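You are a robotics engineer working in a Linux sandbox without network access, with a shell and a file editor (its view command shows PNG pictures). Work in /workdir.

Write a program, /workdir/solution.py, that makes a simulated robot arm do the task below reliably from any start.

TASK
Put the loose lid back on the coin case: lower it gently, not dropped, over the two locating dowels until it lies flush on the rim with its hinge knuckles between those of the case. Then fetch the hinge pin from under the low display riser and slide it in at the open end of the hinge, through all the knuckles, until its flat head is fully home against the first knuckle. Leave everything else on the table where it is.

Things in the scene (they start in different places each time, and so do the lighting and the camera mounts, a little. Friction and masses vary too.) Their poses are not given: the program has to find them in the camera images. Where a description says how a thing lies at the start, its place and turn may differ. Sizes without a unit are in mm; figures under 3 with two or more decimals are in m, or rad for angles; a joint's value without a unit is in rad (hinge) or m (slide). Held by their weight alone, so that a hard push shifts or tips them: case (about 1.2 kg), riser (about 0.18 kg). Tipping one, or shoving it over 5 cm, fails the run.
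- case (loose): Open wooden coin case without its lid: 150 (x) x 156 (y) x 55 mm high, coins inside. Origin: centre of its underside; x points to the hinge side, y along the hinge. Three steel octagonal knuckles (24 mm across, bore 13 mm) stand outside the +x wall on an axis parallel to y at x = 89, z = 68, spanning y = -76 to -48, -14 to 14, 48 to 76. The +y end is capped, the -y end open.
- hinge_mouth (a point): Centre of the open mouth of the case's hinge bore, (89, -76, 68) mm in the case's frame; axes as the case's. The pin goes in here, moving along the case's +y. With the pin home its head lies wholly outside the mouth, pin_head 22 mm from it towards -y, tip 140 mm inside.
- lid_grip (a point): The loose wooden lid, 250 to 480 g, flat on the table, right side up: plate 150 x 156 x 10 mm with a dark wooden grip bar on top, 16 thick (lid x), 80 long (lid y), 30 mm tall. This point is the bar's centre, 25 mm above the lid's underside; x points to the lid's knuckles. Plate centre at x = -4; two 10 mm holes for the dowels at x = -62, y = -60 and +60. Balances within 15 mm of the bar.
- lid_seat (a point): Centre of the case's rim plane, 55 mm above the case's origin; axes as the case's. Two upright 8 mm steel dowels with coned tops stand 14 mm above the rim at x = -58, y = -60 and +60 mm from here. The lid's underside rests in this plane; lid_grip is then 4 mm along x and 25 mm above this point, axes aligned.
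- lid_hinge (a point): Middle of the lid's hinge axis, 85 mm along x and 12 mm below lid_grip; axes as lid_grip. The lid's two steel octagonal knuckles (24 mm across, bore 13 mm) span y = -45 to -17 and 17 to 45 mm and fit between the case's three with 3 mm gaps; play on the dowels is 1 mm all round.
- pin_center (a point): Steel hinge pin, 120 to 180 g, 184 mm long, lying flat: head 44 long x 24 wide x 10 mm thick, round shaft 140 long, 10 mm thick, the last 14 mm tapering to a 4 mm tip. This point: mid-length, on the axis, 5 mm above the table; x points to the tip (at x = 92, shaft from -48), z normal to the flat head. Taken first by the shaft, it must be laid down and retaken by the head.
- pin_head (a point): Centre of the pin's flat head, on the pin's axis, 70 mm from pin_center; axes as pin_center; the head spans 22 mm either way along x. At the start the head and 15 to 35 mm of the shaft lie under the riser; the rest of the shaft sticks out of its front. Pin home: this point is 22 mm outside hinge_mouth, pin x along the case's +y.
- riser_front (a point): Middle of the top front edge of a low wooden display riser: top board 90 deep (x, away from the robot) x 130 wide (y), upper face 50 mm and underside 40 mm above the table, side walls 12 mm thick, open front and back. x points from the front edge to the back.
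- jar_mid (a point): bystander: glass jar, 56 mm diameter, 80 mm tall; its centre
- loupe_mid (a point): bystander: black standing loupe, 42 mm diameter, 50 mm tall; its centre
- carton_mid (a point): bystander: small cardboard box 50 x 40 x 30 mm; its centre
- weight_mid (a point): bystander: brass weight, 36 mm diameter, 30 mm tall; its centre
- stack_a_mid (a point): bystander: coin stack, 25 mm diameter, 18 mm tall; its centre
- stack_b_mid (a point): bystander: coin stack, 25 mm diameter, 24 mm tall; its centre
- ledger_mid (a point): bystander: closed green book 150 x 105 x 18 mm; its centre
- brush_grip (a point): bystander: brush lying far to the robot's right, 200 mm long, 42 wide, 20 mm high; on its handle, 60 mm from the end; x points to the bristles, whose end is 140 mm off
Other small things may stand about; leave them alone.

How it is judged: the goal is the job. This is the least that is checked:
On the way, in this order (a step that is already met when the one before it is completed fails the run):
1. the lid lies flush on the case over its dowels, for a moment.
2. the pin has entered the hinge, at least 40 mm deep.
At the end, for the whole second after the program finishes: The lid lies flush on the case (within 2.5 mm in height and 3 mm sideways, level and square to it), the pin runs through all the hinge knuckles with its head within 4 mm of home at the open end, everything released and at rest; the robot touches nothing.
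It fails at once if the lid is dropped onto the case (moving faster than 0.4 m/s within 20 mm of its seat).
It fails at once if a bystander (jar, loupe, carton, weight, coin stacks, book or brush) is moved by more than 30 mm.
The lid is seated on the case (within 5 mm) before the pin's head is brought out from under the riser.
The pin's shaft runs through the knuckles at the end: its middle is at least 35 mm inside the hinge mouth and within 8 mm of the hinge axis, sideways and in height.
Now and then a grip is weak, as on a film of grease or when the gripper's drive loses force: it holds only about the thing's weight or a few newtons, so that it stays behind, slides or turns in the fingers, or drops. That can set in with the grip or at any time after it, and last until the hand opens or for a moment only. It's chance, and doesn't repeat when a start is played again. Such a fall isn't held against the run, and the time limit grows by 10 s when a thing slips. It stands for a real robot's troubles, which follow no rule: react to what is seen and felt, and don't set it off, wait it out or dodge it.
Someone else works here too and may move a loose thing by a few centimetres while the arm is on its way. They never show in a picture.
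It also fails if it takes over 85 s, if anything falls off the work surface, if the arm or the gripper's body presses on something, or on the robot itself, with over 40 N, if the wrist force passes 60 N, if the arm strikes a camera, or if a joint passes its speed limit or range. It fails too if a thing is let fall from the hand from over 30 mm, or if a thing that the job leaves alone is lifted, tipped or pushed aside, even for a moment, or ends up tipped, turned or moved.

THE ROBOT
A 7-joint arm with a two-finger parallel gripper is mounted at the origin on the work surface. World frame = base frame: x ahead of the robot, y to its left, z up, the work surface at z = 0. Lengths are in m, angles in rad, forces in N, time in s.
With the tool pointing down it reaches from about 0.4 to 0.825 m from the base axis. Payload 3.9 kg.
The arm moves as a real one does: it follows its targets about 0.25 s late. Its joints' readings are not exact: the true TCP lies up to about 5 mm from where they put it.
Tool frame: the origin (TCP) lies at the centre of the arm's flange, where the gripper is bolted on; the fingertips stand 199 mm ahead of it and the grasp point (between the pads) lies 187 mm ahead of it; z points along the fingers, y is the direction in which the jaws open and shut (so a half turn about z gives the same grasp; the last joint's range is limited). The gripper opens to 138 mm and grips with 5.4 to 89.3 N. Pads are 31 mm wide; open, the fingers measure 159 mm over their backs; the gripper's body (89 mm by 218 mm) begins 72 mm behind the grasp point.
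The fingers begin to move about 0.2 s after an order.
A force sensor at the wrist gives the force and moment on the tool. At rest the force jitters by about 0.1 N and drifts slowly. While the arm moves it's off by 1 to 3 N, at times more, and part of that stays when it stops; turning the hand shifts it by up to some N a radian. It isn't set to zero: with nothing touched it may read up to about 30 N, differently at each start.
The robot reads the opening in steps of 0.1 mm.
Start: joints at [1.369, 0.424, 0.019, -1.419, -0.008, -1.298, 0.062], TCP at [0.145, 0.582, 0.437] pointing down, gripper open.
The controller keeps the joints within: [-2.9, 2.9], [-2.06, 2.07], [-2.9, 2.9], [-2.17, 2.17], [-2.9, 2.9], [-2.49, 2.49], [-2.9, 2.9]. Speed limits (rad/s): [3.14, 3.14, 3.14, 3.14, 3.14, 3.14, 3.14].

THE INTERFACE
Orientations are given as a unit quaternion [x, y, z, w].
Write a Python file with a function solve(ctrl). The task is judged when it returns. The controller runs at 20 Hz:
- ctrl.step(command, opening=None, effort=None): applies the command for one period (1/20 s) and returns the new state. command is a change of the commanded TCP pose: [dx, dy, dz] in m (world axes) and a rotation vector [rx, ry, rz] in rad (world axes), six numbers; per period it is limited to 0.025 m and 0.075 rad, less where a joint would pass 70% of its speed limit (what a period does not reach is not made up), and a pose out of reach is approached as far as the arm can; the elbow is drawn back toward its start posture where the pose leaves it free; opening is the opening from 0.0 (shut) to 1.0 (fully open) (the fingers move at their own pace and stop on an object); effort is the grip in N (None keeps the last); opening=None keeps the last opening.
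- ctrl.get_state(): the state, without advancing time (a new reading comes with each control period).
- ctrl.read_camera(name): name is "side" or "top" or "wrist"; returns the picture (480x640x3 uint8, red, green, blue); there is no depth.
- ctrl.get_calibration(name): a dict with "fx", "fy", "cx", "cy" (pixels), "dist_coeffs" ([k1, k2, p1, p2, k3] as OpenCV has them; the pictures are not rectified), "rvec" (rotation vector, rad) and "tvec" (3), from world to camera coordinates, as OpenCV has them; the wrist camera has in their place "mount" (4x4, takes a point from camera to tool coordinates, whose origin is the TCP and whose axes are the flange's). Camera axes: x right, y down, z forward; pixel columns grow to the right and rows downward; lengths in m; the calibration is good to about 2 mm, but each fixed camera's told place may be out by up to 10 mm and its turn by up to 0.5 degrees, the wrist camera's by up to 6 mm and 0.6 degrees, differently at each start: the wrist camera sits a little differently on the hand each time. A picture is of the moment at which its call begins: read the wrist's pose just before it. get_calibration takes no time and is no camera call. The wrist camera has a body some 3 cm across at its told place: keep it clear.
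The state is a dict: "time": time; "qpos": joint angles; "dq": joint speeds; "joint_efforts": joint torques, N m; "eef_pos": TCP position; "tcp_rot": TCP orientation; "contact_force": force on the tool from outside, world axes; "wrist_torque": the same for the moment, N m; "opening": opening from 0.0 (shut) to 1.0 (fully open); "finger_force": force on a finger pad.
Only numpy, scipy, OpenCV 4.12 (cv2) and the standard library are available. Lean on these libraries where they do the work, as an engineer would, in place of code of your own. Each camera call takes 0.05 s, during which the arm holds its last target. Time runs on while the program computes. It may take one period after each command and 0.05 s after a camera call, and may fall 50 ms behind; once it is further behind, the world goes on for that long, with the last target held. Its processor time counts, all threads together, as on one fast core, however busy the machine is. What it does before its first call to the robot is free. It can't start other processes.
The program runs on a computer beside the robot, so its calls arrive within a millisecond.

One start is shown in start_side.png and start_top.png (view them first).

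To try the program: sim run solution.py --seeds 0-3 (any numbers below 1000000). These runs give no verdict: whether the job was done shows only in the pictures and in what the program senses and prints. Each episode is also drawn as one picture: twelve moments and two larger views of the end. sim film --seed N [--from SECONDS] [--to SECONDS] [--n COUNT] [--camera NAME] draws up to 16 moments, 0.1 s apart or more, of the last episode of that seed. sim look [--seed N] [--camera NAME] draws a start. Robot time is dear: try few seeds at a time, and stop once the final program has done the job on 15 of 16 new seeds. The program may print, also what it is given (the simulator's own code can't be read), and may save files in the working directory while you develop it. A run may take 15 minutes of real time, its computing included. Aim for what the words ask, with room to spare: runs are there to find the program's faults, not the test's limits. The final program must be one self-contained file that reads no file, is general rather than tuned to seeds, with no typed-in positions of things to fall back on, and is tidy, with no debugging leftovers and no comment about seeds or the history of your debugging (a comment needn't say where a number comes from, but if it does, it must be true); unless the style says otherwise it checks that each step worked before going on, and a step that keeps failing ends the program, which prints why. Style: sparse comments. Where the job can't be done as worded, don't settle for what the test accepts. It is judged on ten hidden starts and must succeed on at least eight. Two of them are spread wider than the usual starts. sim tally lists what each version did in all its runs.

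View /workdir/start_side.png

View /workdir/start_top.png

```bash
cd /workdir; ls -la; sim --help; sim run --help; sim film --help; sim look --help; nproc; python3 -V
```

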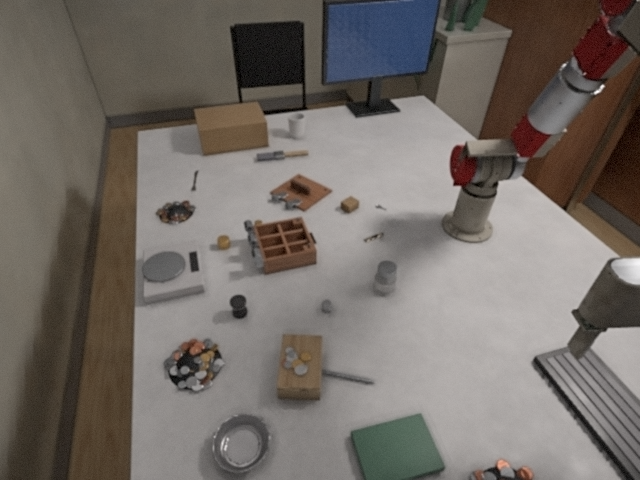

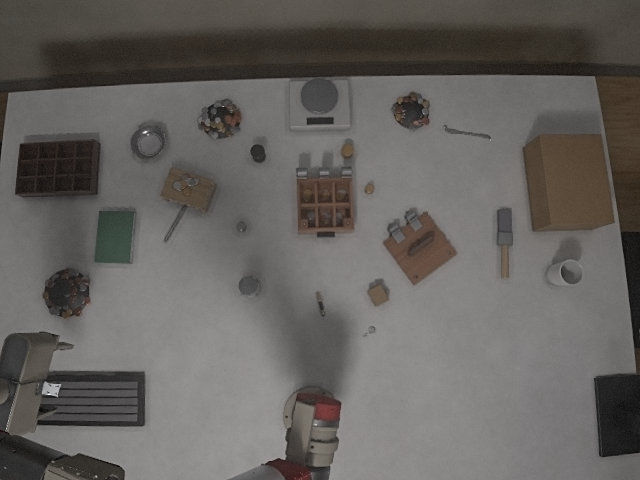

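```text
total 776
drwxr-xr-x  3 agent agent   4096 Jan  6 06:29 .
drwxr-xr-x 23 root  root    4096 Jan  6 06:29 ..
drwxr-xr-x  2 agent agent   4096 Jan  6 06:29 pics
-rw-r--r--  1 agent agent 414796 Jan  1  1970 start_side.png
-rw-r--r--  1 agent agent 361969 Jan  1  1970 start_top.png
usage: sim [-h] {run,look,film,tally} ...

positional arguments:
  {run,look,film,tally}

options:
  -h, --help            show this help message and exit
usage: sim run [-h] [--seeds SEEDS] [--film] program

positional arguments:
  program

options:
  -h, --help     show this help message and exit
  --seeds SEEDS
  --film
usage: sim film [-h] [--seed SEED] [--from START] [--to STOP] [--n N]
                [--camera CAMERA]

options:
  -h, --help       show this help message and exit
  --seed SEED
  --from START
  --to STOP
  --n N
  --camera CAMERA
usage: sim look [-h] [--seed SEED] [--camera CAMERA]

options:
  -h, --help       show this help message and exit
  --seed SEED
  --camera CAMERA
4
Python 3.13.15
```

```bash
cd /workdir; for s in 0 1 2 3; do sim look --seed $s --camera top; done; sim look --seed 0 --camera wrist; sim look --seed 0; ls pics; sim tally; python3 -c "import cv2, scipy, numpy; print(cv2.__version__, scipy.__version__, numpy.__version__)"; pip list 2>/dev/null
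```

```text
picture: /workdir/pics/look_1.png
picture: /workdir/pics/look_2.png
picture: /workdir/pics/look_3.png
picture: /workdir/pics/look_4.png
picture: /workdir/pics/look_5.png
picture: /workdir/pics/look_6.png
look_1.png
look_2.png
look_3.png
look_4.png
look_5.png
look_6.png
no runs yet
4.12.0 1.16.1 2.3.5
```

```bash
cd /workdir; python3 -c "
import cv2,numpy as np
im=[cv2.imread(f'pics/look_{i}.png') for i in range(1,7)]
print([i.shape for i in im])
cv2.imwrite('m.png',np.vstack([np.hstack(im[0:2]),np.hstack(im[2:4]),np.hstack(im[4:6])]))"
```

View /workdir/m.png

```text
[(480, 640, 3), (480, 640, 3), (480, 640, 3), (480, 640, 3), (480, 640, 3), (480, 640, 3)]
```

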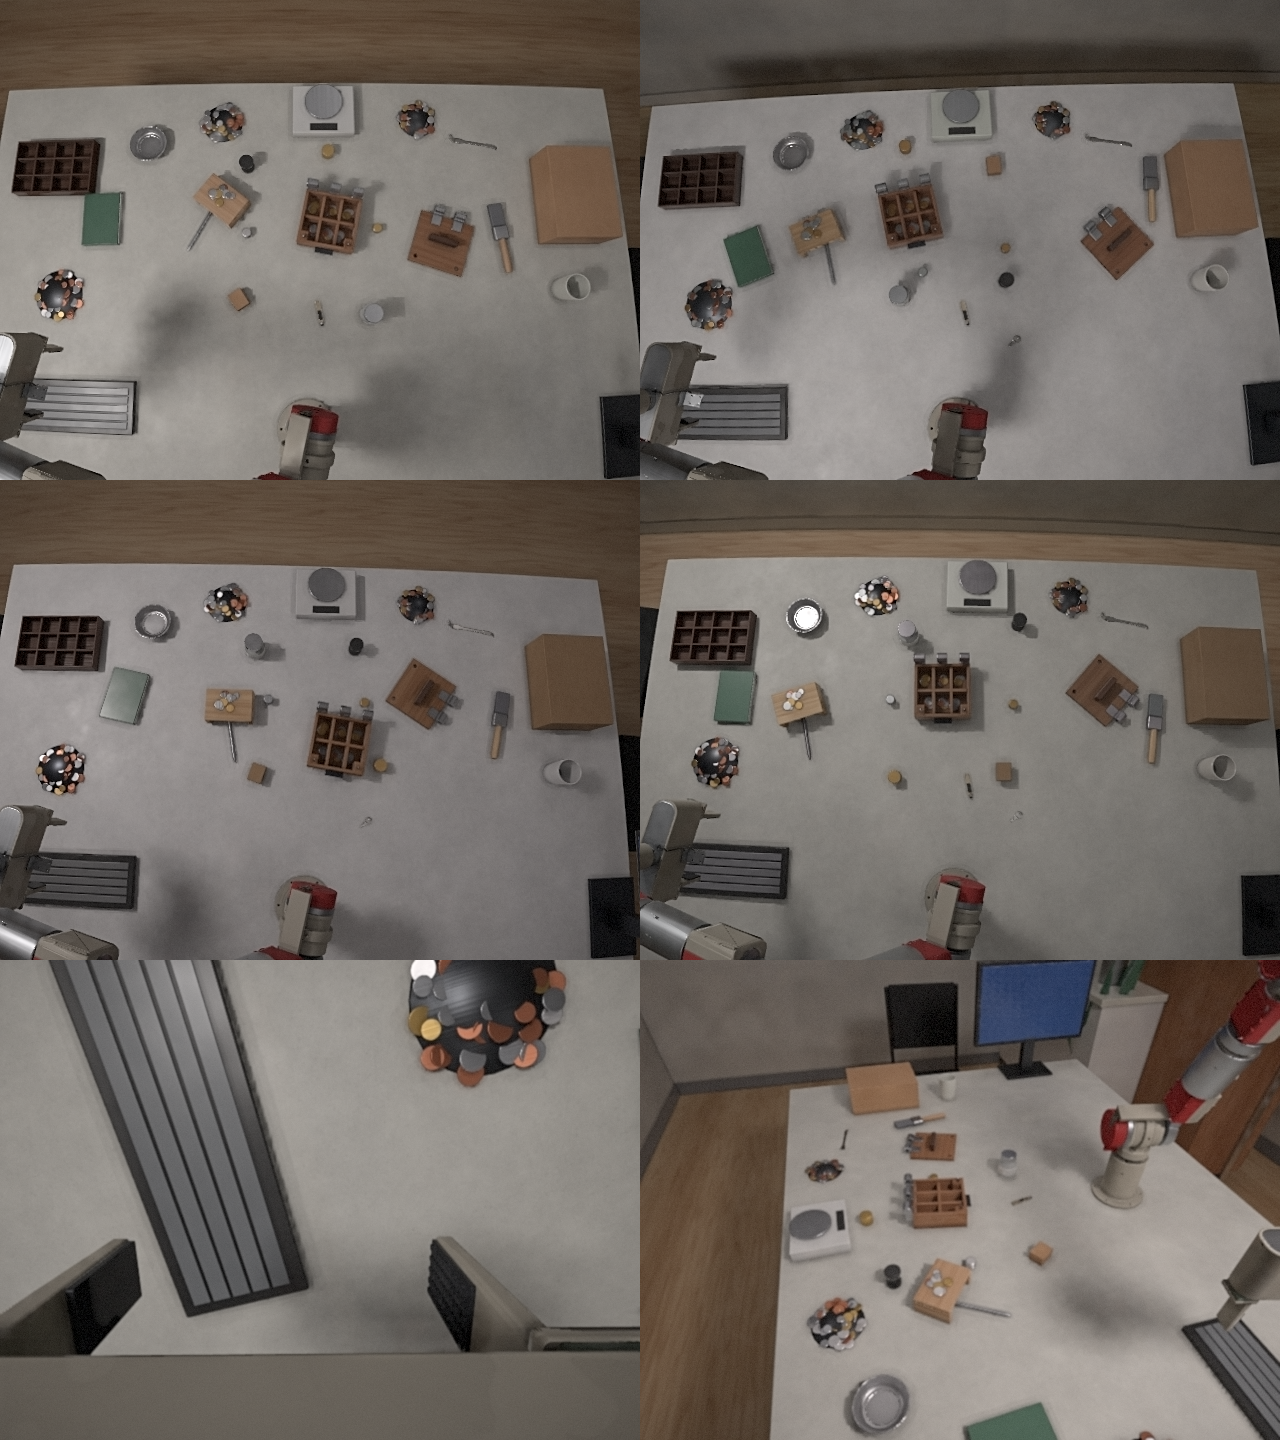

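```bash
cd /workdir; mkdir -p d; cat > p0.py <<'E'
import numpy as np, cv2, pickle, time, os
def solve(ctrl):
    s=ctrl.get_state(); print(s)
    for n in ("side","top","wrist"):
        print(n, ctrl.get_calibration(n))
    d={n:(ctrl.get_calibration(n),ctrl.read_camera(n)) for n in ("side","top","wrist")}
    d['s']=s
    pickle.dump(d,open('d/start_%d.pkl'%int(time.time()*1000),'wb'))
    print(os.getcwd(), cv2.getNumThreads())
E
time sim run p0.py --seeds 0; ls d pics
```

```text
seed 0: ran (1.45 s)
  peaks (forces smoothed over 0.04 s; joint_speed as a share of its limit): {'wrist_N': 0.56, 'joint_speed': 0.01}
  printed:
    {'time': 0.0, 'qpos': array([ 1.36823466,  0.43373508,  0.02603131, -1.42049796, -0.00514197,
           -1.29478312,  0.0658396 ]), 'dq': array([-0.00328087, -0.01137035, -0.00353231,  0.00910897, -0.00038271,
            0.01681171, -0.0014026 ]), 'joint_efforts': array([ -0.05308913, -28.16178003,  -1.63835714,  20.38304422,
            -0.98261416,  -0.14400862,   0.06122326]), 'eef_pos': array([0.14216462, 0.58540344, 0.43080234]), 'tcp_rot': array([ 7.87686089e-01,  6.16058733e-01, -4.71454263e-03,  1.89809731e-04]), 'contact_force': array([  7.15203386,  13.69398292, -22.93408908]), 'wrist_torque': array([ 0.35844771, -0.44102338, -0.15395482]), 'finger_force': 0.0, 'opening': 1.0000436109899693}
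    side {'fx': 413.1239010236247, 'fy': 413.1239010236247, 'cx': 316.00002235725674, 'cy': 241.01886309602276, 'dist_coeffs': array([0.01602518, 0.        , 0.        , 0.        , 0.        ]), 'rvec': array([ 0.35244088,  2.73904284, -1.21408695]), 'tvec': array([ 0.49505091, -0.03069622,  1.28727158])}
    top {'fx': 450.9044671023215, 'fy': 450.9044671023215, 'cx': 309.2180200616284, 'cy': 234.05771939732858, 'dist_coeffs': array([-0.08978724,  0.        ,  0.        ,  0.        ,  0.        ]), 'rvec': array([ 2.1092398 , -2.13047063,  0.20972415]), 'tvec': array([-0.0019128 ,  0.51831079,  1.17101326])}
    wrist {'fx': 399.7051034142803, 'fy': 399.7051034142803, 'cx': 319.5814208655126, 'cy': 240.27514836795734, 'dist_coeffs': array([-0.00127434,  0.        ,  0.        ,  0.        ,  0.        ]), 'mount': array([[-1.83484584e-05, -9.66859587e-01, -2.55308713e-01,
             7.53069138e-02],
           [ 1.00000000e+00, -1.24877075e-05, -2.45765158e-05,
             1.90775020e-02],
           [ 2.05738194e-05, -2.55308714e-01,  9.66859587e-01,
             2.02589413e-02],
           [ 0.00000000e+00,  0.00000000e+00,  0.00000000e+00,
             1.00000000e+00]])}
    /workdir 1
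1 run
d:
start_1799216990263.pkl

pics:
look_1.png
look_2.png
look_3.png
look_4.png
look_5.png
look_6.png

real	0m2.489s
user	0m0.020s
sys	0m0.008s
```

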